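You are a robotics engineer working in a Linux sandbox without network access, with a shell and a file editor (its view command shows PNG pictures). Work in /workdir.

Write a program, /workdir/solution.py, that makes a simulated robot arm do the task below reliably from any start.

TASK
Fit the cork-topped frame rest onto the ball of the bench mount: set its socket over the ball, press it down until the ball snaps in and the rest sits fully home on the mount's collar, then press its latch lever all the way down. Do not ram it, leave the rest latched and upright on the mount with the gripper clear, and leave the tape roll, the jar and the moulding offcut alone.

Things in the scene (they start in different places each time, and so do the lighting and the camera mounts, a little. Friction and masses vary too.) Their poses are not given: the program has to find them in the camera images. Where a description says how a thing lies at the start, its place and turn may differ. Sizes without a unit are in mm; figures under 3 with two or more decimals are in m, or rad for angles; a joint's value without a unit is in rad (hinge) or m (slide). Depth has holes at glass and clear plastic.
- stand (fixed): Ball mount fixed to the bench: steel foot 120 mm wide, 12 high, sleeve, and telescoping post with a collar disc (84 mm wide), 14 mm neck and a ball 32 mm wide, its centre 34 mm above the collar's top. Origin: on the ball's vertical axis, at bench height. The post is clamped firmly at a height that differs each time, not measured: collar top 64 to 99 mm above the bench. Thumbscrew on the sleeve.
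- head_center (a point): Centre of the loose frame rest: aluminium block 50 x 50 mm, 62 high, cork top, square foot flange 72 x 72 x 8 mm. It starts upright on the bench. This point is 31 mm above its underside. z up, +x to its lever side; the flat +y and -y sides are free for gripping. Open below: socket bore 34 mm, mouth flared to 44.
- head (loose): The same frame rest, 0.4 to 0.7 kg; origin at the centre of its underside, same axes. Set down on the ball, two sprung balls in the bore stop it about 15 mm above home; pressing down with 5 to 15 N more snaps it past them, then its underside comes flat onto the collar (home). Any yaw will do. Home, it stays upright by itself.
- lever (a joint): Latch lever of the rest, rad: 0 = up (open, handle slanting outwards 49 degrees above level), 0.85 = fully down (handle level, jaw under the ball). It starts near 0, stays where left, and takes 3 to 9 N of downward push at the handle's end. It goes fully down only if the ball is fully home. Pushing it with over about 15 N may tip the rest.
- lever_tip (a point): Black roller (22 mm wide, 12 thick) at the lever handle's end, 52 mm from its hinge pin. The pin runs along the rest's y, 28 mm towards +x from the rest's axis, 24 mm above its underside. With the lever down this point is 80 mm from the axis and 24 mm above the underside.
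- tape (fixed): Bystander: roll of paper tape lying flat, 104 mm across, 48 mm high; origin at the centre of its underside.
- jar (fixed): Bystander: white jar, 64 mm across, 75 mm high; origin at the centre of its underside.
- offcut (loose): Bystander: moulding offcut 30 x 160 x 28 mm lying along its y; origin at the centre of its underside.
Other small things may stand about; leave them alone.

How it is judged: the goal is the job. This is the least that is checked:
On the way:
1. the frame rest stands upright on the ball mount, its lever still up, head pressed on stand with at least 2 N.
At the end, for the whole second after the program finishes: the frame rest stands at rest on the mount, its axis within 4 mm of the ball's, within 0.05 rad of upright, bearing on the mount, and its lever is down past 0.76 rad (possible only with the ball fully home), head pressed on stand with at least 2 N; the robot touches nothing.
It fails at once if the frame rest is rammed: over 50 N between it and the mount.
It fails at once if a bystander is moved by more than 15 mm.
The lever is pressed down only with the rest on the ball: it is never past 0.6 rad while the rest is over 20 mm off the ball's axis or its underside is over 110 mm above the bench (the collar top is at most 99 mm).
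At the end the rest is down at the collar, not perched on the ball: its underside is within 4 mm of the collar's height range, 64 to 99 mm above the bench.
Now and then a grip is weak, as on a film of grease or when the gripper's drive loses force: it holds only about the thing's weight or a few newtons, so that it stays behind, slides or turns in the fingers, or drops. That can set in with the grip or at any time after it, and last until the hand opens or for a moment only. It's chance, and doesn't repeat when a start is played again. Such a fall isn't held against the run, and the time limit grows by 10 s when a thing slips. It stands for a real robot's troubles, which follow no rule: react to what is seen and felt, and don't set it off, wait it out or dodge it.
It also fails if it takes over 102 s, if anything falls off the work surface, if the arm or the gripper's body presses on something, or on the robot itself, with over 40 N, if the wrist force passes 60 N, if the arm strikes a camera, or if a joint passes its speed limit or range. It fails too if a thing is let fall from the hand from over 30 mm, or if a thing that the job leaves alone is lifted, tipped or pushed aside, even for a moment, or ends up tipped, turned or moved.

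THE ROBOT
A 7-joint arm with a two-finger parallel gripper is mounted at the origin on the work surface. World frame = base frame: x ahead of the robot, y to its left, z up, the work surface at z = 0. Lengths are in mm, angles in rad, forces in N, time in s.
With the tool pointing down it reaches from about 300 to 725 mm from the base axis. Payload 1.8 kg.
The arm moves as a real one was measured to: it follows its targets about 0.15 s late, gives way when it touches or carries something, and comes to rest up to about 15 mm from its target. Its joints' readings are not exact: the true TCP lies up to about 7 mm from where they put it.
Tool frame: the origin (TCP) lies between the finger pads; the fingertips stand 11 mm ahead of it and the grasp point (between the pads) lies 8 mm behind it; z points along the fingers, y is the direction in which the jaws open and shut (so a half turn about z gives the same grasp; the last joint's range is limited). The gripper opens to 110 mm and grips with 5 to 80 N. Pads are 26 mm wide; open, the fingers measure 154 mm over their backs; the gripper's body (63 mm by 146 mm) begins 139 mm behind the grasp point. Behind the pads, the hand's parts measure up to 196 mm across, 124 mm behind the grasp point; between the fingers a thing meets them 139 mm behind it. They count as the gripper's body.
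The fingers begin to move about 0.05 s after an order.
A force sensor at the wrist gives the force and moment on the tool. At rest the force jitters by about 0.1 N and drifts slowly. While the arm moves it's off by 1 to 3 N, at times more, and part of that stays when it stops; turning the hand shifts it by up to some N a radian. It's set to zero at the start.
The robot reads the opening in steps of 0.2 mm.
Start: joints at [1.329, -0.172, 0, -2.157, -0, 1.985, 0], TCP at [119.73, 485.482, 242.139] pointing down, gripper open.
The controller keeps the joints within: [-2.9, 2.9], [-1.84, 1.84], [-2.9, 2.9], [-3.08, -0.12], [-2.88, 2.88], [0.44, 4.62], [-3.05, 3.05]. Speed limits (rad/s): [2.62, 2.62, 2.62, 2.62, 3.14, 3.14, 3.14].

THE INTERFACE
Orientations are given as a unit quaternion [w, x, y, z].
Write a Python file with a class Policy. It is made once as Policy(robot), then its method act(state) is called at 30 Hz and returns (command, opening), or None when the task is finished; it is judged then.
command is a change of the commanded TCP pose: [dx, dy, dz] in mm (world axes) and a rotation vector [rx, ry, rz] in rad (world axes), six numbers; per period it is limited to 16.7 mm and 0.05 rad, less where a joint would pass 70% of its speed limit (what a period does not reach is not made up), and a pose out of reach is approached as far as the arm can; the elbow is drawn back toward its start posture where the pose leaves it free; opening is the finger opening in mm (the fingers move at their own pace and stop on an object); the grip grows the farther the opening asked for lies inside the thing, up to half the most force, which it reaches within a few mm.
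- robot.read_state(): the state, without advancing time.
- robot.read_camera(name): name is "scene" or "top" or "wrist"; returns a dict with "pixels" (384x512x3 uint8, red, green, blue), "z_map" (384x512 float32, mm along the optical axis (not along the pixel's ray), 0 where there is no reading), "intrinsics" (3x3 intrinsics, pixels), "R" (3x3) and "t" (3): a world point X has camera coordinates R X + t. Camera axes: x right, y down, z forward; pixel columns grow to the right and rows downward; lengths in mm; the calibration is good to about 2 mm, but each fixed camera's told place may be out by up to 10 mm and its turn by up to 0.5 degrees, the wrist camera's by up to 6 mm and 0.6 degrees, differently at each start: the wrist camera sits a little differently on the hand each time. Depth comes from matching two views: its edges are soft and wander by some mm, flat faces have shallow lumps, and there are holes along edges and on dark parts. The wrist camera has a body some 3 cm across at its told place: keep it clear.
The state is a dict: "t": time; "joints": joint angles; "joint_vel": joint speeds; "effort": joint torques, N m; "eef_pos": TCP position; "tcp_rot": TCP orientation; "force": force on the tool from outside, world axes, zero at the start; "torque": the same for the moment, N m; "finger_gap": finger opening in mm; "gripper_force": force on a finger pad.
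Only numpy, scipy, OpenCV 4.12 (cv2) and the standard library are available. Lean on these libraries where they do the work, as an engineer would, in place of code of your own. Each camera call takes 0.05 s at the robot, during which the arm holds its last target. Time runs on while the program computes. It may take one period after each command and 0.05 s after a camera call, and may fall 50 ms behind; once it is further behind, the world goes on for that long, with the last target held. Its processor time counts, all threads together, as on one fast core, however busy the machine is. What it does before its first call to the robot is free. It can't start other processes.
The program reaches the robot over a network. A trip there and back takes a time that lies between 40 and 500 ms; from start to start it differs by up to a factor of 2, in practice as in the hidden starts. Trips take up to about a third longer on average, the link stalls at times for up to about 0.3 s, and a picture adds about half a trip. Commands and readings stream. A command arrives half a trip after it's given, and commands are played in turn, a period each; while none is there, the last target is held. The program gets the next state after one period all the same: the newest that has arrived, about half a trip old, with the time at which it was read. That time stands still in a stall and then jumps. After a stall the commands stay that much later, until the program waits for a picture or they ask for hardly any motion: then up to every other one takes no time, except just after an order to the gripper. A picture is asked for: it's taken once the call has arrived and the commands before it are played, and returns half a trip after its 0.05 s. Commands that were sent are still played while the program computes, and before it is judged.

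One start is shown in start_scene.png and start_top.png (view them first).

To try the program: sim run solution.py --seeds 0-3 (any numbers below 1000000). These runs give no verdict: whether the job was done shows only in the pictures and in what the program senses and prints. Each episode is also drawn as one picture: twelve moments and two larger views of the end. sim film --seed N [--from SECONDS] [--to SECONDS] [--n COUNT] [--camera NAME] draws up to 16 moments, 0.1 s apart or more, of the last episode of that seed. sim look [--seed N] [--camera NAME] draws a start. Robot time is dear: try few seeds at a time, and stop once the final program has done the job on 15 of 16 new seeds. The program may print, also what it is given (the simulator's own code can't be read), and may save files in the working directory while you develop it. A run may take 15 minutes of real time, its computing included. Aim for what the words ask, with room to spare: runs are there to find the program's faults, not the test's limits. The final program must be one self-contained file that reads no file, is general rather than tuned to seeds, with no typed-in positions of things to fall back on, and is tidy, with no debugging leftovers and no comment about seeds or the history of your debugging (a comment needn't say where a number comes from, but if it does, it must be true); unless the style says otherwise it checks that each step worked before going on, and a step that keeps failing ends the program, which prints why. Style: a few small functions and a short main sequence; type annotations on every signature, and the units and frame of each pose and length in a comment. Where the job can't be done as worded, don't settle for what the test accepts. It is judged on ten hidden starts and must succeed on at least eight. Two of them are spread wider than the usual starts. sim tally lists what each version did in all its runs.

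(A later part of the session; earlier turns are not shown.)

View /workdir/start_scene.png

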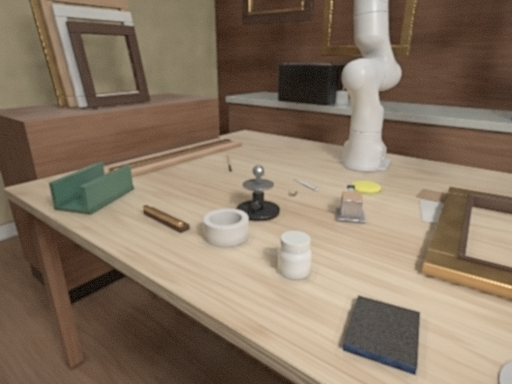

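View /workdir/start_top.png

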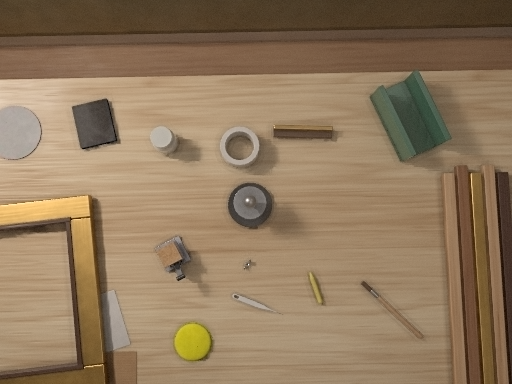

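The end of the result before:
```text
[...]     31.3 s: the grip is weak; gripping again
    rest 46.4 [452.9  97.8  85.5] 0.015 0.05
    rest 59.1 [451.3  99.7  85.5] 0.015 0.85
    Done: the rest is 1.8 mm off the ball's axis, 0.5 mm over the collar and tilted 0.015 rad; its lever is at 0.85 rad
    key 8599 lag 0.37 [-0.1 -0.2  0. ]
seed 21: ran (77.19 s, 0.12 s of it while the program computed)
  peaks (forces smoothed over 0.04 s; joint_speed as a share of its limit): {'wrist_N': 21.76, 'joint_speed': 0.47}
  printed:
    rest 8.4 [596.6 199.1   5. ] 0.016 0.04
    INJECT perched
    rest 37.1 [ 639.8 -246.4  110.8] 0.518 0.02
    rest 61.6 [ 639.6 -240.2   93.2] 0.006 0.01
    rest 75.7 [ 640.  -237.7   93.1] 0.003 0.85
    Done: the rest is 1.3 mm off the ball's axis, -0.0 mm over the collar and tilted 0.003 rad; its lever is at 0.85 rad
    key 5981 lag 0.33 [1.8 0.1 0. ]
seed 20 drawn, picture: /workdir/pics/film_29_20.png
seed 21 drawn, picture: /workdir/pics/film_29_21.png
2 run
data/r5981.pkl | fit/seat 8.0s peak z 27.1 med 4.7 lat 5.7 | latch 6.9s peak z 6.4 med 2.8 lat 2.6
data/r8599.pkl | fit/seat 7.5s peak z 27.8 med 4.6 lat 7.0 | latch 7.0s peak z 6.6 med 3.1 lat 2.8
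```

```bash
cd /workdir; cat solution.py
```

```text
"""Fit the frame rest onto the ball mount and press its latch lever down.

Lengths are in mm, angles in rad, forces in N, times in s. A pose is a 4x4 matrix and, like a
point, is given in the world (base) frame unless a comment names another. The rest frame has its
origin at the centre of the rest's underside, z up and x towards the lever. The hand's "twist" is
its yaw off its bearing from the base, which keeps the last joint within its range.

The top camera finds the parts roughly. The wrist camera then measures the ball and the rest, also
while it is held, so that the errors of camera and joints largely cancel. Both presses end by force.
"""
from __future__ import annotations

from typing import Any, Callable, Generator, NamedTuple

import cv2
import numpy as np
from scipy import ndimage
from scipy.optimize import least_squares
from scipy.spatial.transform import Rotation

Array = np.ndarray
Order = tuple[Array, float]  # change of the commanded TCP pose, finger opening
Steps = Generator[Order, None, Any]

PERIOD = 1 / 30  # s

# The parts, mm.
BALL_RADIUS = 16.0
BALL_ABOVE_COLLAR = 34.0  # ball's centre over the collar's top
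REST_WIDTH = 50.0
REST_HEIGHT = 62.0
LEVER_PIN = np.array([28.0, 0.0, 24.0])  # rest frame
LEVER_LENGTH = 52.0
LEVER_TRAVEL = 0.85  # rad, from open to level
ROLLER_RADIUS = 6.0
HANDLE_HALF_THICKNESS = 3.0

# The hand, mm in the tool frame.
FINGERTIP = 11.0  # along z
PAD_HALF_WIDTH = 13.0  # along x
POINT_DOWN = np.diag([1.0, -1.0, -1.0, 1.0])  # half a turn about x

# The plan.
GRIP_HEIGHT = 31.0  # mm, TCP over the rest's underside
GRIP_OPENING = 78.0  # mm, before and after the grip
TRAVEL_HEIGHT = 200.0  # mm, TCP height at which the empty hand clears the highest mount
BALL_CLEARANCE = 32.0  # mm over the ball's top while carrying; the arm's sag takes up some of it
SEAT_FORCE = 28.0  # N on the mount: the rest's weight and the stiffest snap, with a margin
FIRM_GRIP = 32.0  # N on a pad; a sound grip gives 40
LEVER_FORCE = 12.0  # N: more than the lever takes, less than tips the rest
LATCHED = 0.79  # rad, least lever angle seen that counts as down
ROUNDS = 7  # looks at the rest, each followed by the step it still needs


class StepFailed(Exception):
    """A step did not have the effect it should have."""


# ---------------------------------------------------------------- geometry

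def pose(position: Any, rotation: Rotation = Rotation.identity()) -> Array:
    """Pose from a position (mm) and a rotation, in the frame that these are given in."""
    matrix = np.eye(4)
    matrix[:3, :3], matrix[:3, 3] = rotation.as_matrix(), position
    return matrix


def local(frame: Array, points: Array) -> Array:
    """World points (mm) expressed in the given frame."""
    return (points - frame[:3, 3]) @ frame[:3, :3]


def raised(frame: Array, height: float) -> Array:
    """The pose moved up by a height (mm)."""
    return pose([0, 0, height]) @ frame


def turn_between(start: Array, end: Array) -> Array:
    """Rotation vector (rad, world axes) that takes one pose's orientation to another's."""
    return Rotation.from_matrix(end[:3, :3] @ start[:3, :3].T).as_rotvec()


def wrapped(angle: float) -> float:
    """The same angle within half a turn of zero (rad)."""
    return (angle + np.pi) % (2 * np.pi) - np.pi


def to_polar(tcp: Array) -> Array:
    """A TCP pose as radius (mm), bearing (rad), height (mm), roll, pitch and yaw off the bearing (rad)."""
    x, y, z = tcp[:3, 3]
    roll, pitch, yaw = Rotation.from_matrix((tcp @ POINT_DOWN)[:3, :3]).as_euler("xyz")
    bearing = np.arctan2(y, x)
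    return np.array([np.hypot(x, y), bearing, z, roll, pitch, wrapped(yaw - bearing)])


def from_polar(radius: float, bearing: float, height: float, roll: float, pitch: float, twist: float) -> Array:
    """The inverse of to_polar."""
    return pose([radius * np.cos(bearing), radius * np.sin(bearing), height],
                Rotation.from_euler("xyz", [roll, pitch, twist + bearing])) @ POINT_DOWN


def hand_at(point: Array, twist: float) -> Array:
    """TCP pose at a world point (mm), pointing down, turned by twist (rad) off the point's bearing."""
    return from_polar(np.hypot(*point[:2]), np.arctan2(point[1], point[0]), point[2], 0, 0, twist)


def hand_on(rest: Array, point: Any, twist: float) -> Array:
    """TCP pose at a point (mm, rest frame), jaws along the rest's y, the way round nearer to twist (rad)."""
    options = [rest @ pose(point, Rotation.from_euler("z", turn)) @ POINT_DOWN for turn in (0, np.pi)]
    return min(options, key=lambda tcp: abs(to_polar(tcp)[5] - twist))


def tilt(frame: Array) -> float:
    """Angle (rad) between a frame's z axis and the vertical."""
    return float(np.arccos(min(abs(frame[2, 2]), 1.0)))


def fit_plane(points: Array, tolerances: tuple[float, ...]) -> Array:
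    """Frame on the plane that most points lie in, z upwards; tolerances (mm) shed the outliers."""
    frame = pose(np.median(points, axis=0))
    for tolerance in tolerances:
        near = points[np.abs(local(frame, points)[:, 2]) < tolerance]
        if len(near) < 10:
            break
        normal = np.linalg.eigh(np.cov(near.T))[1][:, 0]
        turn = Rotation.align_vectors([normal * np.sign(normal[2])], [[0, 0, 1]])[0]
        frame = pose(near.mean(axis=0), turn)
    return frame


# ---------------------------------------------------------------- vision

class View(NamedTuple):
    points: Array  # per pixel, world mm; NaN where there is no reading
    pixels: Array  # per pixel, red, green, blue


class Rest(NamedTuple):
    frame: Array  # the rest frame in the world
    lever: float  # rad, 0 = open


def unproject(shot: dict[str, Array]) -> Array:
    """World point (mm) of each pixel of a camera shot."""
    depth = np.where(shot["z_map"] > 0, shot["z_map"], np.nan)
    rows, columns = np.indices(depth.shape)
    rays = np.dstack([columns, rows, np.ones_like(rows)]) @ np.linalg.inv(shot["intrinsics"]).T
    return (rays * depth[..., None] - shot["t"]) @ shot["R"]


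def levelled(points: Array) -> Array:
    """The world points (mm) with z measured from the bench that they show."""
    sample = points[::4, ::4]
    bench = fit_plane(sample[np.abs(sample[..., 2]) < 25], (12, 6, 3))
    return np.dstack([points[..., :2], local(bench, points)[..., 2]])


def blobs(mask: Array, points: Array) -> list[Array]:
    """The world points (mm) of each sizeable connected region of the mask."""
    labels, _ = ndimage.label(mask)
    labels[np.isnan(points[..., 2])] = 0
    return [points[labels == i] for i in np.flatnonzero(np.bincount(labels.ravel()) > 100) if i]


def camera_offset(points: Array, gap: float) -> Array:
    """Error (mm, tool frame) of the wrist camera's points (tool frame), from the open fingers."""
    fingers = points[(points[..., 2] > -70) & (points[..., 2] < -20)]
    fronts, insides = [], []
    for finger in (fingers[fingers[:, 1] < 0], fingers[fingers[:, 1] > 0]):
        front = np.percentile(finger[:, 0], 90)
        pad = finger[(finger[:, 0] < front - 6) & (finger[:, 0] > front - 20)]
        fronts.append(front)
        insides.append(np.median(pad[np.abs(pad[:, 1]) < gap / 2 + 8, 1]))
    return np.array([np.mean(fronts) - PAD_HALF_WIDTH, np.mean(insides), 0.0])


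def find_mount(view: View) -> Array | None:
    """Centre of the collar's top (world, mm): a flat ring with a ball above its middle."""
    cloud = view.points[view.points[..., 2] > 50]
    for blob in blobs(view.points[..., 2] > 50, view.points):
        top = np.percentile(blob[:, 2], 99)
        apex = np.median(blob[blob[:, 2] > top - 8], axis=0)
        radius = np.linalg.norm(cloud[:, :2] - apex[:2], axis=1)
        ring = cloud[(radius > 24) & (radius < 36), 2]
        if not 100 < top < 170 or len(ring) < 50 or not 38 < top - np.median(ring) < 60:
            continue
        collar = np.median(ring)
        ball = cloud[(radius < BALL_RADIUS) & (cloud[:, 2] > top - 10)]
        centre = least_squares(lambda c: np.linalg.norm(ball - c, axis=1) - BALL_RADIUS,
                               [*apex[:2], top - BALL_RADIUS], loss="soft_l1").x
        return np.array([*centre[:2], collar])
    return None


def lever_points(frame: Array, cloud: Array) -> Array:
    """Points where the lever's handle can be, as (mm from the pin, rad above level)."""
    x, y, z = (local(frame, cloud) - LEVER_PIN).T
    reach, slope = np.hypot(x, z), np.arctan2(z, x)
    on_handle = (np.abs(y) < 5) & (reach > 22) & (reach < 44) & (slope > -0.15) & (slope < 1.15)
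    return np.column_stack([reach, slope])[on_handle]


def cork_square(blob: Array) -> Array | None:
    """Frame at the middle of a blob of world points (mm), if it is a flat square of the rest's width."""
    plane = fit_plane(blob, (12, 5, 3, 2))
    flat = local(plane, blob)
    flat = flat[np.abs(flat[:, 2]) < 4, :2].astype(np.float32)
    flat = flat[np.linalg.norm(flat - np.median(flat, axis=0), axis=1) < 0.85 * REST_WIDTH]
    if len(flat) < 0.6 * len(blob) or tilt(plane) > 0.8:
        return None
    centre, sides, degrees = cv2.minAreaRect(flat)
    sized = REST_WIDTH - 14 < min(sides) and max(sides) < REST_WIDTH + 8  # soft edges shrink it
    filled = cv2.contourArea(cv2.convexHull(flat)) > 0.8 * np.prod(sides) and np.hypot(*centre) < 4
    if not (sized and filled):
        return None
    return plane @ pose([*centre, 0], Rotation.from_euler("z", degrees, degrees=True))


def find_rest(view: View) -> Rest | None:
    """The rest, known by its square of cork and the lever beside it; None if it is not seen."""
    red, green, blue = cv2.blur(view.pixels, (3, 3)).astype(float).transpose(2, 0, 1)
    high = ndimage.binary_closing(view.points[..., 2] > 45, np.ones((3, 3)))
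    brown = ndimage.binary_opening(high & (red > 1.18 * green) & (red > 1.42 * blue), np.ones((5, 5)))
    for blob in blobs(brown, view.points):
        cork = cork_square(blob)
        if cork is None:
            continue
        cloud = view.points[np.linalg.norm(view.points - cork[:3, 3], axis=2) < 110]
        frames = [cork @ pose([0, 0, -REST_HEIGHT], Rotation.from_euler("z", k * np.pi / 2)) for k in range(4)]
        frame = max(frames, key=lambda f: len(lever_points(f, cloud)))
        handle = lever_points(frame, cloud)
        if len(handle) >= 4:
            slope = np.median(handle[:, 1] - np.arcsin(HANDLE_HALF_THICKNESS / handle[:, 0]))
            return Rest(frame, LEVER_TRAVEL - slope)
    return None

# ---------------------------------------------------------------- the arm

class Arm:
    """Steers the TCP to a goal pose; its generator methods yield one order per period."""

    def __init__(self, robot: Any) -> None:
        self.robot = robot
        self.state = robot.read_state()
        self.start = self.goal = self.commanded = self.tcp
        self.opening = self.state["finger_gap"]  # mm
        self.trim = np.zeros(6)  # mm and rad, world axes: added to the goal against joint friction
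        self.lag = 0.4  # s from an order to the reading that shows its effect
        self.camera_error = np.zeros(3)  # mm, tool frame
        self.fresh = True  # False while the link stalls

    def update(self, state: dict[str, Any]) -> None:
        self.fresh = state["t"] > self.state["t"]
        self.state = state

    @property
    def tcp(self) -> Array:
        """The TCP's pose as last read (world, mm)."""
        return pose(self.state["eef_pos"], Rotation.from_quat(np.roll(self.state["tcp_rot"], -1)))

    @property
    def twist(self) -> float:
        """The goal's yaw off its bearing (rad)."""
        return to_polar(self.goal)[5]

    @property
    def holding(self) -> bool:
        return abs(self.state["finger_gap"] - REST_WIDTH) < 6

    @property
    def firm(self) -> bool:
        return self.holding and self.state["gripper_force"] > FIRM_GRIP

    @property
    def error(self) -> Array:
        """What the TCP lacks to its goal (mm and rad, world axes), leaving out the height."""
        return np.r_[self.goal[:2, 3] - self.state["eef_pos"][:2], 0, turn_between(self.tcp, self.goal)]

    def order(self) -> Order:
        """This period's order, towards the trimmed goal."""
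        target = pose(self.goal[:3, 3] + self.trim[:3],
                      Rotation.from_rotvec(self.trim[3:]) * Rotation.from_matrix(self.goal[:3, :3]))
        change = np.r_[target[:3, 3] - self.commanded[:3, 3], turn_between(self.commanded, target)]
        self.commanded = target
        return change, self.opening

    def add_trim(self, change: Array) -> None:
        """Change the trim (mm and rad, world axes) within safe bounds."""
        bound = np.repeat([15.0, 0.06], 3)
        self.trim = np.clip(self.trim + change, -bound, bound)

    def wait(self, seconds: float) -> Steps:
        for _ in range(round(seconds / PERIOD)):
            yield self.order()

    def move(self, target: Array, speed: float = 260.0, abort: Callable[[], bool] | None = None,
             keep_trim: bool = False) -> Generator[Order, None, bool]:
        """Swing smoothly about the base to a TCP pose at a mean speed (mm/s); False if aborted."""
        start, trim = to_polar(self.goal), self.trim
        way = to_polar(target) - start
        distance = np.linalg.norm(target[:3, 3] - self.goal[:3, 3])
        angle = max(np.linalg.norm([way[3], way[4], way[5] + way[1]]), abs(way[5]))
        duration = max(distance / speed, np.sqrt(distance / 90), angle / 0.9, np.sqrt(angle), 0.3)
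        for phase in np.linspace(0, 1, round(duration / PERIOD) + 1)[1:]:
            if abort is not None and abort():
                return False
            share = phase**2 * (3 - 2 * phase)
            self.goal = from_polar(*(start + way * share))
            self.trim = trim if keep_trim else trim * (1 - share)
            yield self.order()
        return True

    def reach(self, target: Array) -> Steps:
        """Move to a TCP pose and let the arm catch up."""
        yield from self.move(target)
        yield from self.wait(self.lag + 0.1)

    def align(self, tolerance: float, tries: int = 3) -> Steps:
        """Trim away the error that friction leaves, until it is within a tolerance (mm)."""
        for _ in range(tries):
            error = self.error
            if np.abs(error * np.repeat([1, 150], 3)).max() < tolerance:
                return
            for _ in range(5):
                self.add_trim(error * 0.85 / 5)
                yield self.order()
            yield from self.wait(self.lag + 0.3)

    def rise(self, height: float) -> Steps:
        """Move straight up to a TCP height (mm), unless it is about there or above."""
        if self.goal[2, 3] < height - 15:
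            yield from self.move(raised(self.goal, height - self.goal[2, 3]))

    def set_opening(self, opening: float) -> Steps:
        """Order a finger opening (mm) and wait for the fingers."""
        self.opening = opening
        yield from self.wait(self.lag + 0.3)

    def steady_force(self) -> Generator[Order, None, Array]:
        """Mean force on the tool (N, world axes) over a moment's standstill."""
        readings = []
        for order in self.wait(0.2):
            yield order
            readings.append(self.state["force"])
        return np.mean(readings, axis=0)

    def shoot(self, camera: str) -> dict[str, Array]:
        """Take a picture. All orders have been played by then, so a TCP at rest far from its goal
        means that the controller cut some of them short: carry on from where it is."""
        shot = self.robot.read_camera(camera)
        self.state = self.robot.read_state()
        astray = np.linalg.norm(self.error[:3]) > 25 or np.linalg.norm(self.error[3:]) > 0.15
        if astray and np.abs(self.state["joint_vel"]).max() < 0.03:
            self.goal = self.commanded = self.tcp
            self.trim = np.zeros(6)
        return shot

    def calibrate(self) -> None:
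        """With the fingers wide open: measure the wrist camera's offset and, from its delay, the lag."""
        asked = self.robot.read_state()["t"]
        points = unproject(self.shoot("wrist"))
        self.lag = float(np.clip(0.15 + (self.state["t"] - asked) / 1.5, 0.3, 0.8))
        self.camera_error = camera_offset(local(self.tcp, points), self.state["finger_gap"])

    def look_from_top(self) -> View:
        shot = self.shoot("top")
        return View(levelled(unproject(shot)), shot["pixels"])

    def look(self) -> View:
        """The wrist camera's view, corrected for its offset, with the hand itself blanked out."""
        shot = self.shoot("wrist")
        points = unproject(shot) - self.tcp[:3, :3] @ self.camera_error
        x, y, z = local(self.tcp, points).transpose(2, 0, 1)
        fingers = (z < FINGERTIP + 8) & (np.abs(x) < 35) & (np.abs(y) > self.state["finger_gap"] / 2 - 2)
        points[fingers | (z < -90)] = np.nan
        return View(points, shot["pixels"])


# ---------------------------------------------------------------- the steps

def survey(arm: Arm) -> tuple[Array, Array]:
    """From the top camera: the rough centre of the collar's top (world, mm) and the rough rest frame."""
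    for _ in range(3):
        view = arm.look_from_top()
        collar, rest = find_mount(view), find_rest(view)
        if collar is not None and rest is not None:
            return collar, rest.frame
    raise StepFailed("the top camera does not show both the mount and the rest")


def measure_mount(arm: Arm, rough: Array, twist: float) -> Generator[Order, None, Array]:
    """Centre of the collar's top (world, mm) near a rough one, seen with the hand at a twist (rad)."""
    for height in (105, 140, 175):
        yield from arm.reach(hand_at(rough + [0, 0, height], twist))
        collar = find_mount(arm.look())
        if collar is not None:
            return collar
    raise StepFailed("the wrist camera does not find the mount")


def measure_rest(arm: Arm, rough: Array) -> Generator[Order, None, Rest]:
    """The rest, seen from above its rough frame or else searched for with the top camera."""
    for _ in range(2):
        above = np.r_[rough[:2, 3], max(rough[2, 3] + REST_HEIGHT + 50, TRAVEL_HEIGHT)]
        twist = to_polar(hand_on(rough, [0, 0, 0], np.clip(arm.twist, -0.4, 0.4)))[5]
        yield from arm.rise(above[2])
        yield from arm.reach(hand_at(above, twist))
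        rest = find_rest(arm.look())
        if rest is not None:
            return rest
        yield from arm.reach(arm.start)
        rest = find_rest(arm.look_from_top())
        if rest is None:
            break
        rough = rest.frame
    raise StepFailed("the rest is nowhere to be seen with its cork side up")


def held_rest(arm: Arm) -> Array:
    """The rest frame in the tool frame; fails unless the rest is seen between the fingers."""
    rest = find_rest(arm.look())
    if rest is None or not arm.holding:
        raise StepFailed("the rest has slipped from the grip")
    return np.linalg.inv(arm.tcp) @ rest.frame


def pick(arm: Arm, rest: Rest) -> Steps:
    """Grip the rest by its flat sides."""
    arm.opening = GRIP_OPENING
    yield from arm.reach(hand_on(rest.frame, [0, 0, REST_HEIGHT + 30], arm.twist))
    yield from arm.align(3, tries=1)
    rest = find_rest(arm.look()) or rest
    free = yield from arm.steady_force()
    grip = hand_on(rest.frame, [0, 0, GRIP_HEIGHT], arm.twist)
    if not (yield from arm.move(grip, 45, lambda: np.linalg.norm(arm.state["force"] - free) > 8, keep_trim=True)):
        raise StepFailed("the fingers met something on the way down")
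    yield from arm.wait(arm.lag + 0.1)
    yield from arm.align(4, tries=2)
    for _ in range(3):
        yield from arm.set_opening(REST_WIDTH - 20)
        yield from arm.wait(0.15)
        if arm.firm:
            return
        print(f"{arm.state['t']:.1f} s: the grip is weak; gripping again")
        yield from arm.set_opening(GRIP_OPENING)
    raise StepFailed("the fingers get no firm grip on the rest")


def carry(arm: Arm, collar: Array, twist: float) -> Generator[Order, None, Array]:
    """Bring the gripped rest upright over the ball, above the collar's centre (world, mm), with the
    hand at a twist (rad); returns the rest frame in the tool frame."""
    yield from arm.reach(arm.goal @ pose([0, 0, -26]))
    held = held_rest(arm)
    if held[2, 3] > GRIP_HEIGHT + 9 or not arm.firm:
        raise StepFailed("the rest slides in the fingers")
    ball_top = collar + [0, 0, BALL_ABOVE_COLLAR + BALL_RADIUS]
    hover = hand_at(ball_top + [0, 0, BALL_CLEARANCE + held[2, 3]], twist)
    if not (yield from arm.move(raised(arm.goal, hover[2, 3] - arm.goal[2, 3]), abort=lambda: not arm.firm)):
        raise StepFailed("the grip weakened during the lift")
    yield from arm.move(hover, 200, lambda: not arm.holding)
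    yield from arm.wait(arm.lag)
    held = held_rest(arm)
    x_axis = (arm.tcp @ held)[:3, 0]
    upright = pose(ball_top + [0, 0, 8], Rotation.from_euler("z", np.arctan2(x_axis[1], x_axis[0])))
    yield from arm.reach(upright @ np.linalg.inv(held))
    yield from arm.align(2)
    return held


def seat(arm: Arm, collar: Array, held: Array) -> Steps:
    """Lower the held rest (rest frame in the tool frame) over the ball, giving way sideways, and
    press it home onto the collar (centre of its top, world mm)."""
    free = yield from arm.steady_force()
    gain = 0.33 / arm.lag  # mm/s per N
    pressed = 0.0  # s at nearly the full force
    for _ in range(round(15 / PERIOD)):
        force = arm.state["force"] - free
        height = (arm.tcp @ held)[2, 3] - collar[2]  # mm, underside over the collar
        if not arm.holding:
            raise StepFailed("the rest has slipped from the grip")
        if height > 28 and force[2] > 12:
            raise StepFailed("the socket's rim met the ball")
        if height > 35 and np.linalg.norm(force) < 2.5:
            arm.add_trim(arm.error * 0.3 / arm.lag * PERIOD)
        pressed = pressed + PERIOD if force[2] > SEAT_FORCE - 4 else 0.0
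        if pressed > (0.15 if height < 6 else 1.0):
            return
        sideways = np.clip((force[:2] - np.clip(force[:2], -2, 2)) * gain, -6, 6)
        sink = np.clip((SEAT_FORCE - force[2]) * gain, -10, 18)
        arm.goal = pose(np.r_[sideways, -sink] * PERIOD * arm.fresh) @ arm.goal
        yield arm.order()
    raise StepFailed("the rest found no support on the mount")


def put_back(arm: Arm, grip: Array) -> Steps:
    """Take the held rest back over the TCP pose where it was gripped and set it down by feel."""
    if np.linalg.norm(arm.goal[:2, 3] - grip[:2, 3]) > 20:
        yield from arm.rise(arm.goal[2, 3] + 25)
        yield from arm.reach(raised(grip, arm.goal[2, 3] - grip[2, 3]))
    if arm.goal[2, 3] > grip[2, 3] + 70:
        yield from arm.reach(raised(grip, 65))
    free = yield from arm.steady_force()
    yield from arm.move(raised(grip, -4), 22, lambda: arm.state["force"][2] - free[2] > 5 or not arm.holding)
    yield from arm.wait(arm.lag)


def let_go(arm: Arm) -> Steps:
    """Take the pressure off, open the fingers and draw them back along their length."""
    yield from arm.move(arm.tcp)
    yield from arm.wait(0.15)
    yield from arm.set_opening(GRIP_OPENING)
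    yield from arm.move(arm.goal @ pose([0, 0, -80]))


def fit(arm: Arm, rest: Rest, collar: Array, twist: float) -> Generator[Order, None, Array]:
    """One try at moving the rest onto the collar (centre of its top, world mm) with the hand at a
    twist (rad); returns the rough rest frame where the hand last had it."""
    grip = None  # TCP pose at which the rest was gripped
    try:
        yield from pick(arm, rest)
        grip = arm.tcp
        held = yield from carry(arm, collar, twist)
        yield from seat(arm, collar, held)
    except StepFailed as failure:
        print(f"{arm.state['t']:.1f} s: {failure}; trying again")
        yield from arm.wait(arm.lag)
        if grip is not None and arm.holding:
            yield from put_back(arm, grip)
    left = arm.tcp @ pose([0, 0, GRIP_HEIGHT]) @ POINT_DOWN
    yield from let_go(arm)
    return left


def roller(angle: float) -> Array:
    """Centre of the lever's roller (mm, rest frame) at a lever angle (rad)."""
    slope = LEVER_TRAVEL - angle
    return LEVER_PIN + LEVER_LENGTH * np.array([np.cos(slope), 0, np.sin(slope)])


def latch(arm: Arm, rest: Rest) -> Steps:
    """Press the lever down with the shut fingertips, following the roller's arc up to its stop."""
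    standoff = ROLLER_RADIUS + FINGERTIP  # mm from the roller's centre up to the TCP
    arc = np.array([roller(a) for a in np.linspace(LEVER_TRAVEL, 0, 12)]) + [0, 0, standoff]  # rest frame

    def on_arc(height: float) -> Array:
        """TCP pose over the roller at a height (mm, rest frame)."""
        return hand_on(rest.frame, [np.interp(height, arc[:, 2], arc[:, 0]), 0, height], arm.twist)

    height = roller(rest.lever)[2] + standoff + 12  # mm, the goal's height in the rest frame
    arm.opening = 0.0
    yield from arm.move(raised(on_arc(height), 20))
    yield from arm.reach(on_arc(height))
    yield from arm.align(2)
    free = yield from arm.steady_force()
    pushes: list[float] = []  # N, every period
    drag: list[float] = []  # N, while the lever is in mid travel
    for _ in range(round(12 / PERIOD)):
        to_go = local(rest.frame, arm.state["eef_pos"])[2] - arc[0, 2]  # mm down to the stop
        pushes.append(arm.state["force"][2] - free[2])
        if 4 < to_go < 22:
            drag.append(pushes[-1])
        at_stop = to_go < 4 and len(drag) > 20 and np.mean(pushes[-4:]) > np.median(drag) + 3
        if at_stop or np.mean(pushes[-4:]) > LEVER_FORCE or to_go < -14:
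            break
        height -= np.clip(to_go * 0.5 / arm.lag, 3.5, 16) * PERIOD * arm.fresh
        arm.goal = on_arc(height)
        yield arm.order()
    yield from arm.move(raised(arm.goal, 90))
    arm.opening = GRIP_OPENING


def is_home(rest: Rest, collar: Array) -> bool:
    """Whether the rest stands on the collar (centre of its top, world mm)."""
    return bool(np.abs(rest.frame[:3, 3] - collar).max() < 6 and tilt(rest.frame) < 0.06)


def job(arm: Arm) -> Steps:
    """Find the mount; then look at the rest and do what it still needs, until it is latched."""
    arm.calibrate()
    collar, rough = survey(arm)
    # With the hand turned across the bearing, the lever ends up as well within reach as the mount.
    twist = np.copysign(np.pi / 2, to_polar(hand_on(rough, [0, 0, 0], 0))[5])
    collar = yield from measure_mount(arm, collar, twist)
    for _ in range(ROUNDS):
        rest = yield from measure_rest(arm, rough)
        rough = rest.frame
        if not is_home(rest, collar):
            rough = yield from fit(arm, rest, collar, twist)
        elif rest.lever < LATCHED:
            yield from latch(arm, rest)
        else:
            offset = rough[:3, 3] - collar
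            print(f"Done: the rest is {np.hypot(*offset[:2]):.1f} mm off the ball's axis, {offset[2]:.1f} mm over "
                  f"the collar and tilted {tilt(rough):.3f} rad; its lever is at {rest.lever:.2f} rad")
            return
    raise StepFailed("the rest is still not latched on the mount")


class Policy:
    def __init__(self, robot: Any) -> None:
        self.arm = Arm(robot)
        self.steps = job(self.arm)

    def act(self, state: dict[str, Any]) -> Order | None:
        self.arm.update(state)
        try:
            return next(self.steps, None)
        except StepFailed as failure:
            print("Stopped:", failure)
            return None
```

```bash
cd /workdir; python3 - <<'E'
s=open('solution.py').read()
s=s.replace("    return None\n\n# ---","    return None\n\n\n# ---")
s=s.replace('''    def holding(self) -> bool:
''','''    def holding(self) -> bool:
        """Whether the fingers stand the rest's width apart."""
''').replace('''    def firm(self) -> bool:
''','''    def firm(self) -> bool:
        """Whether they also press on it with a sound grip."""
''').replace("np.repeat([1, 150], 3)).max() < tolerance:","np.repeat([1, 150], 3)).max() < tolerance:  # a turn counts at 150 mm")
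s=s.replace("Error (mm, tool frame) of the wrist camera's points (tool frame), from the open fingers.","Error (mm, tool frame) of the wrist camera's points (tool frame), from the fingers a gap (mm) apart.")
open('solution.py','w').write(s)
E
sim run solution.py --seeds 100-107
```

```text
seed 100: ran (42.06 s)
  peaks (forces smoothed over 0.04 s; joint_speed as a share of its limit): {'wrist_N': 22.79, 'joint_speed': 0.24}
  printed:
    Done: the rest is 0.8 mm off the ball's axis, 0.2 mm over the collar and tilted 0.017 rad; its lever is at 0.84 rad
seed 101: ran (43.76 s)
  peaks (forces smoothed over 0.04 s; joint_speed as a share of its limit): {'wrist_N': 22.85, 'joint_speed': 0.28}
  printed:
    Done: the rest is 1.5 mm off the ball's axis, 0.2 mm over the collar and tilted 0.010 rad; its lever is at 0.85 rad
seed 102: ran (44.16 s, 0.05 s of it while the program computed)
  peaks (forces smoothed over 0.04 s; joint_speed as a share of its limit): {'wrist_N': 23.05, 'joint_speed': 0.32}
  printed:
    Done: the rest is 1.0 mm off the ball's axis, 0.4 mm over the collar and tilted 0.008 rad; its lever is at 0.86 rad
seed 103: ran (42.28 s)
  peaks (forces smoothed over 0.04 s; joint_speed as a share of its limit): {'wrist_N': 20.81, 'joint_speed': 0.3}
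  printed:
    Done: the rest is 1.1 mm off the ball's axis, 0.3 mm over the collar and tilted 0.015 rad; its lever is at 0.85 rad
seed 104: ran (41.89 s)
  peaks (forces smoothed over 0.04 s; joint_speed as a share of its limit): {'wrist_N': 22.59, 'joint_speed': 0.21}
  printed:
    Done: the rest is 1.3 mm off the ball's axis, 0.0 mm over the collar and tilted 0.012 rad; its lever is at 0.85 rad
seed 105: ran (40.08 s, 0.05 s of it while the program computed)
  peaks (forces smoothed over 0.04 s; joint_speed as a share of its limit): {'wrist_N': 22.22, 'joint_speed': 0.3}
  printed:
    Done: the rest is 1.3 mm off the ball's axis, 0.3 mm over the collar and tilted 0.014 rad; its lever is at 0.85 rad
seed 106: ran (42.85 s)
  peaks (forces smoothed over 0.04 s; joint_speed as a share of its limit): {'wrist_N': 23.87, 'joint_speed': 0.33}
  printed:
    Done: the rest is 1.6 mm off the ball's axis, 0.3 mm over the collar and tilted 0.007 rad; its lever is at 0.85 rad
seed 107: ran (43.88 s)
  peaks (forces smoothed over 0.04 s; joint_speed as a share of its limit): {'wrist_N': 22.12, 'joint_speed': 0.24}
  printed:
    Done: the rest is 1.4 mm off the ball's axis, 0.2 mm over the collar and tilted 0.010 rad; its lever is at 0.85 rad
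seed 100 drawn, picture: /workdir/pics/film_37_100.png
seed 101 drawn, picture: /workdir/pics/film_37_101.png
seed 102 drawn, picture: /workdir/pics/film_37_102.png
seed 103 drawn, picture: /workdir/pics/film_37_103.png
seed 104 drawn, picture: /workdir/pics/film_37_104.png
seed 105 drawn, picture: /workdir/pics/film_37_105.png
seed 106 drawn, picture: /workdir/pics/film_37_106.png
seed 107 drawn, picture: /workdir/pics/film_37_107.png
8 run
```

```bash
cd /workdir; sim run solution.py --seeds 108-115 | grep -v drawn; python3 - <<'E'
import cv2,glob,numpy as np,re
fs=sorted([f for f in glob.glob('pics/film_*') if int(re.findall(r'\d+',f)[-1])>=100],key=lambda f:int(re.findall(r'\d+',f)[-1]))
t=[]
for f in fs:
    im=cv2.imread(f);t.append(np.hstack([im[:225,:300],im[450:675,900:],cv2.resize(im[675:,:600],(300,225))]))
cv2.imwrite('a.png',np.vstack([np.hstack(t[i:i+2]) for i in range(0,16,2)]))
E
```

View /workdir/a.png

```text
seed 108: ran (41.06 s, 0.05 s of it while the program computed)
  peaks (forces smoothed over 0.04 s; joint_speed as a share of its limit): {'wrist_N': 20.24, 'joint_speed': 0.25}
  printed:
    Done: the rest is 0.6 mm off the ball's axis, 0.3 mm over the collar and tilted 0.010 rad; its lever is at 0.86 rad
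seed 109: ran (40.68 s)
  peaks (forces smoothed over 0.04 s; joint_speed as a share of its limit): {'wrist_N': 21.12, 'joint_speed': 0.26}
  printed:
    Done: the rest is 0.7 mm off the ball's axis, 0.4 mm over the collar and tilted 0.010 rad; its lever is at 0.86 rad
seed 110: ran (43.24 s)
  peaks (forces smoothed over 0.04 s; joint_speed as a share of its limit): {'wrist_N': 22.48, 'joint_speed': 0.37}
  printed:
    Done: the rest is 1.1 mm off the ball's axis, 0.2 mm over the collar and tilted 0.011 rad; its lever is at 0.85 rad
seed 111: ran (42.67 s)
  peaks (forces smoothed over 0.04 s; joint_speed as a share of its limit): {'wrist_N': 21.25, 'joint_speed': 0.29}
  printed:
    Done: the rest is 0.4 mm off the ball's axis, 0.3 mm over the collar and tilted 0.014 rad; its lever is at 0.86 rad
seed 112: ran (43.26 s)
  peaks (forces smoothed over 0.04 s; joint_speed as a share of its limit): {'wrist_N': 21.19, 'joint_speed': 0.28}
  printed:
    Done: the rest is 0.8 mm off the ball's axis, 0.1 mm over the collar and tilted 0.011 rad; its lever is at 0.85 rad
seed 113: ran (46.28 s)
  peaks (forces smoothed over 0.04 s; joint_speed as a share of its limit): {'wrist_N': 20.55, 'joint_speed': 0.28}
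  printed:
    Done: the rest is 1.3 mm off the ball's axis, 0.3 mm over the collar and tilted 0.007 rad; its lever is at 0.86 rad
seed 114: ran (42.73 s)
  peaks (forces smoothed over 0.04 s; joint_speed as a share of its limit): {'wrist_N': 21.56, 'joint_speed': 0.22}
  printed:
    Done: the rest is 0.6 mm off the ball's axis, -0.1 mm over the collar and tilted 0.017 rad; its lever is at 0.85 rad
seed 115: ran (39.93 s)
  peaks (forces smoothed over 0.04 s; joint_speed as a share of its limit): {'wrist_N': 23.07, 'joint_speed': 0.27}
  printed:
    Done: the rest is 0.8 mm off the ball's axis, 0.3 mm over the collar and tilted 0.016 rad; its lever is at 0.86 rad
8 run
```

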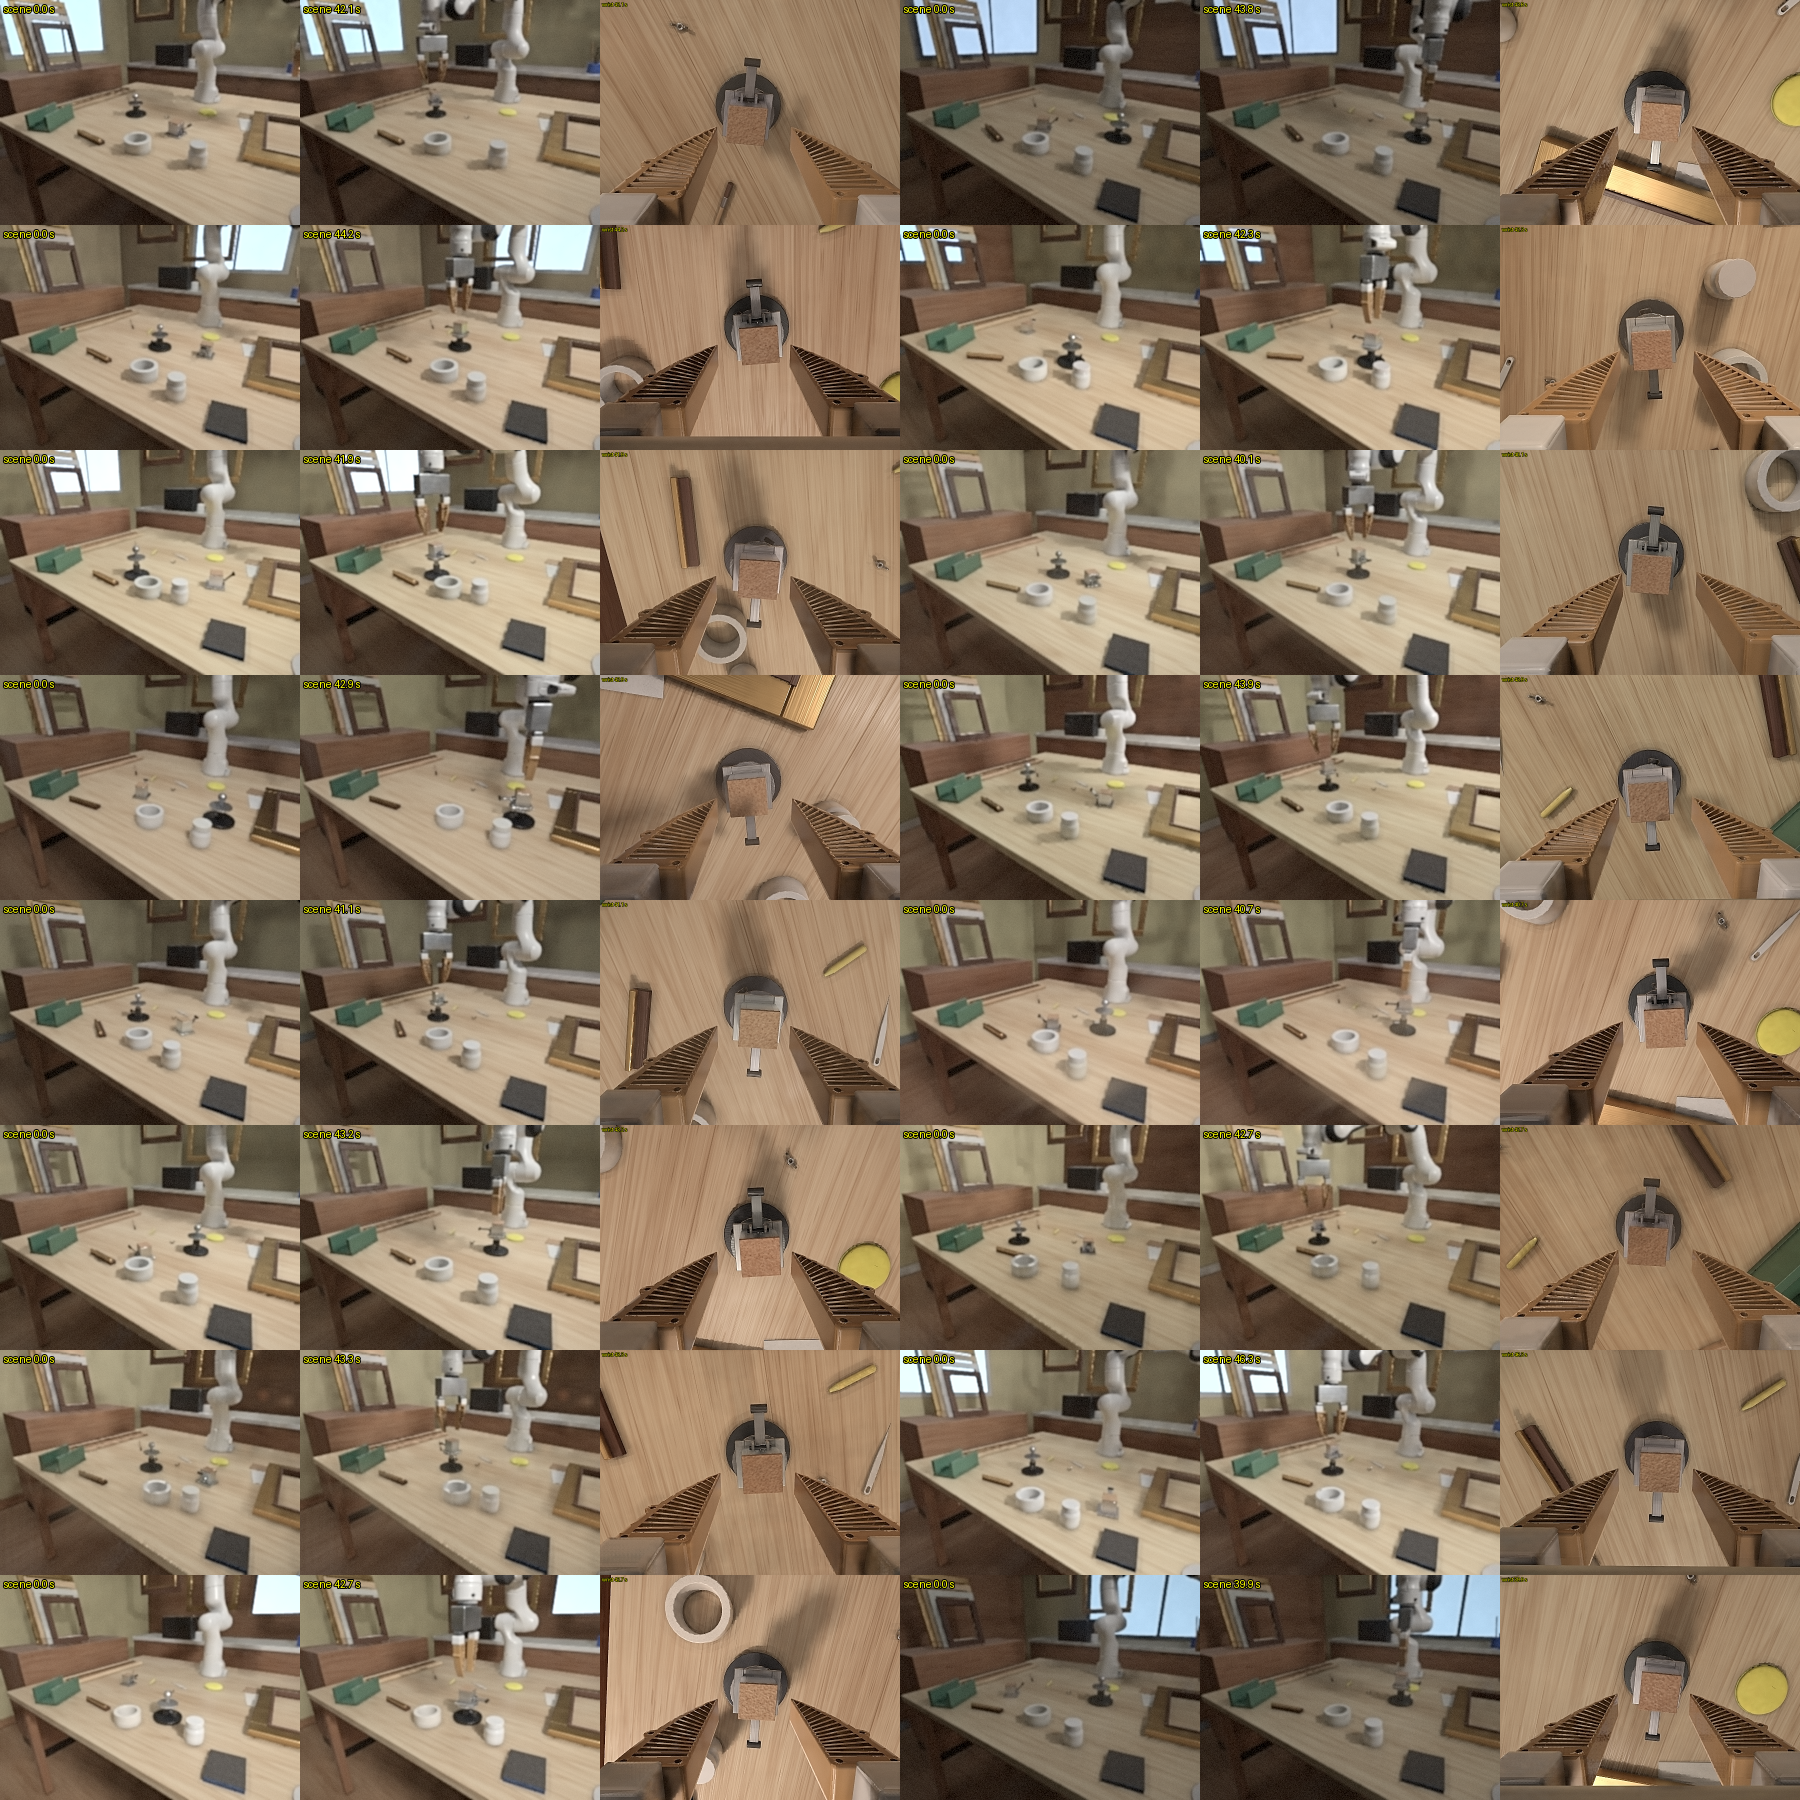

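```bash
cd /workdir; sim tally; rm -rf data __pycache__ t[1-6].py viz.py lg.py sm.py ex1.py grab.py dev.py drop.py *.txt a.png b.png c.png; ls; grep -n "print(\|open(" solution.py
```

```text
version 1, grab.py: 6 runs, on seeds 0-5; peak wrist force 0 N, highest fall 0 mm, largest shift of a thing to be left alone 0 mm
version 2, ex1.py: 2 runs, on seeds 0-1; peak wrist force 4 N, highest fall 0 mm, largest shift of a thing to be left alone 0 mm
version 3, dev.py: 1 runs, on seeds 0; peak wrist force 19 N, highest fall 0 mm, largest shift of a thing to be left alone 0 mm
version 4, dev.py: 4 runs, on seeds 1-4; peak wrist force 25 N, highest fall 0 mm, largest shift of a thing to be left alone 0 mm
version 5, dev.py: 4 runs, on seeds 1-2,4-5; peak wrist force 28 N, highest fall 0 mm, largest shift of a thing to be left alone 0 mm
version 6, dev.py: 6 runs, on seeds 10-15; peak wrist force 24 N, highest fall 0 mm, largest shift of a thing to be left alone 0 mm
version 7, drop.py: 4 runs, on seeds 10-13; peak wrist force 22 N, highest fall 109 mm, largest shift of a thing to be left alone 0 mm
version 8, drop.py: 2 runs, on seeds 20-21; peak wrist force 23 N, highest fall 0 mm, largest shift of a thing to be left alone 0 mm
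version 9, solution.py as it stands: 16 runs, on seeds 100-115; peak wrist force 24 N, highest fall 0 mm, largest shift of a thing to be left alone 0 mm
pics
solution.py
start_scene.png
start_top.png
447:        print(f"{arm.state['t']:.1f} s: the grip is weak; gripping again")
528:        print(f"{arm.state['t']:.1f} s: {failure}; trying again")
596:            print(f"Done: the rest is {np.hypot(*offset[:2]):.1f} mm off the ball's axis, {offset[2]:.1f} mm over "
612:            print("Stopped:", failure)
```

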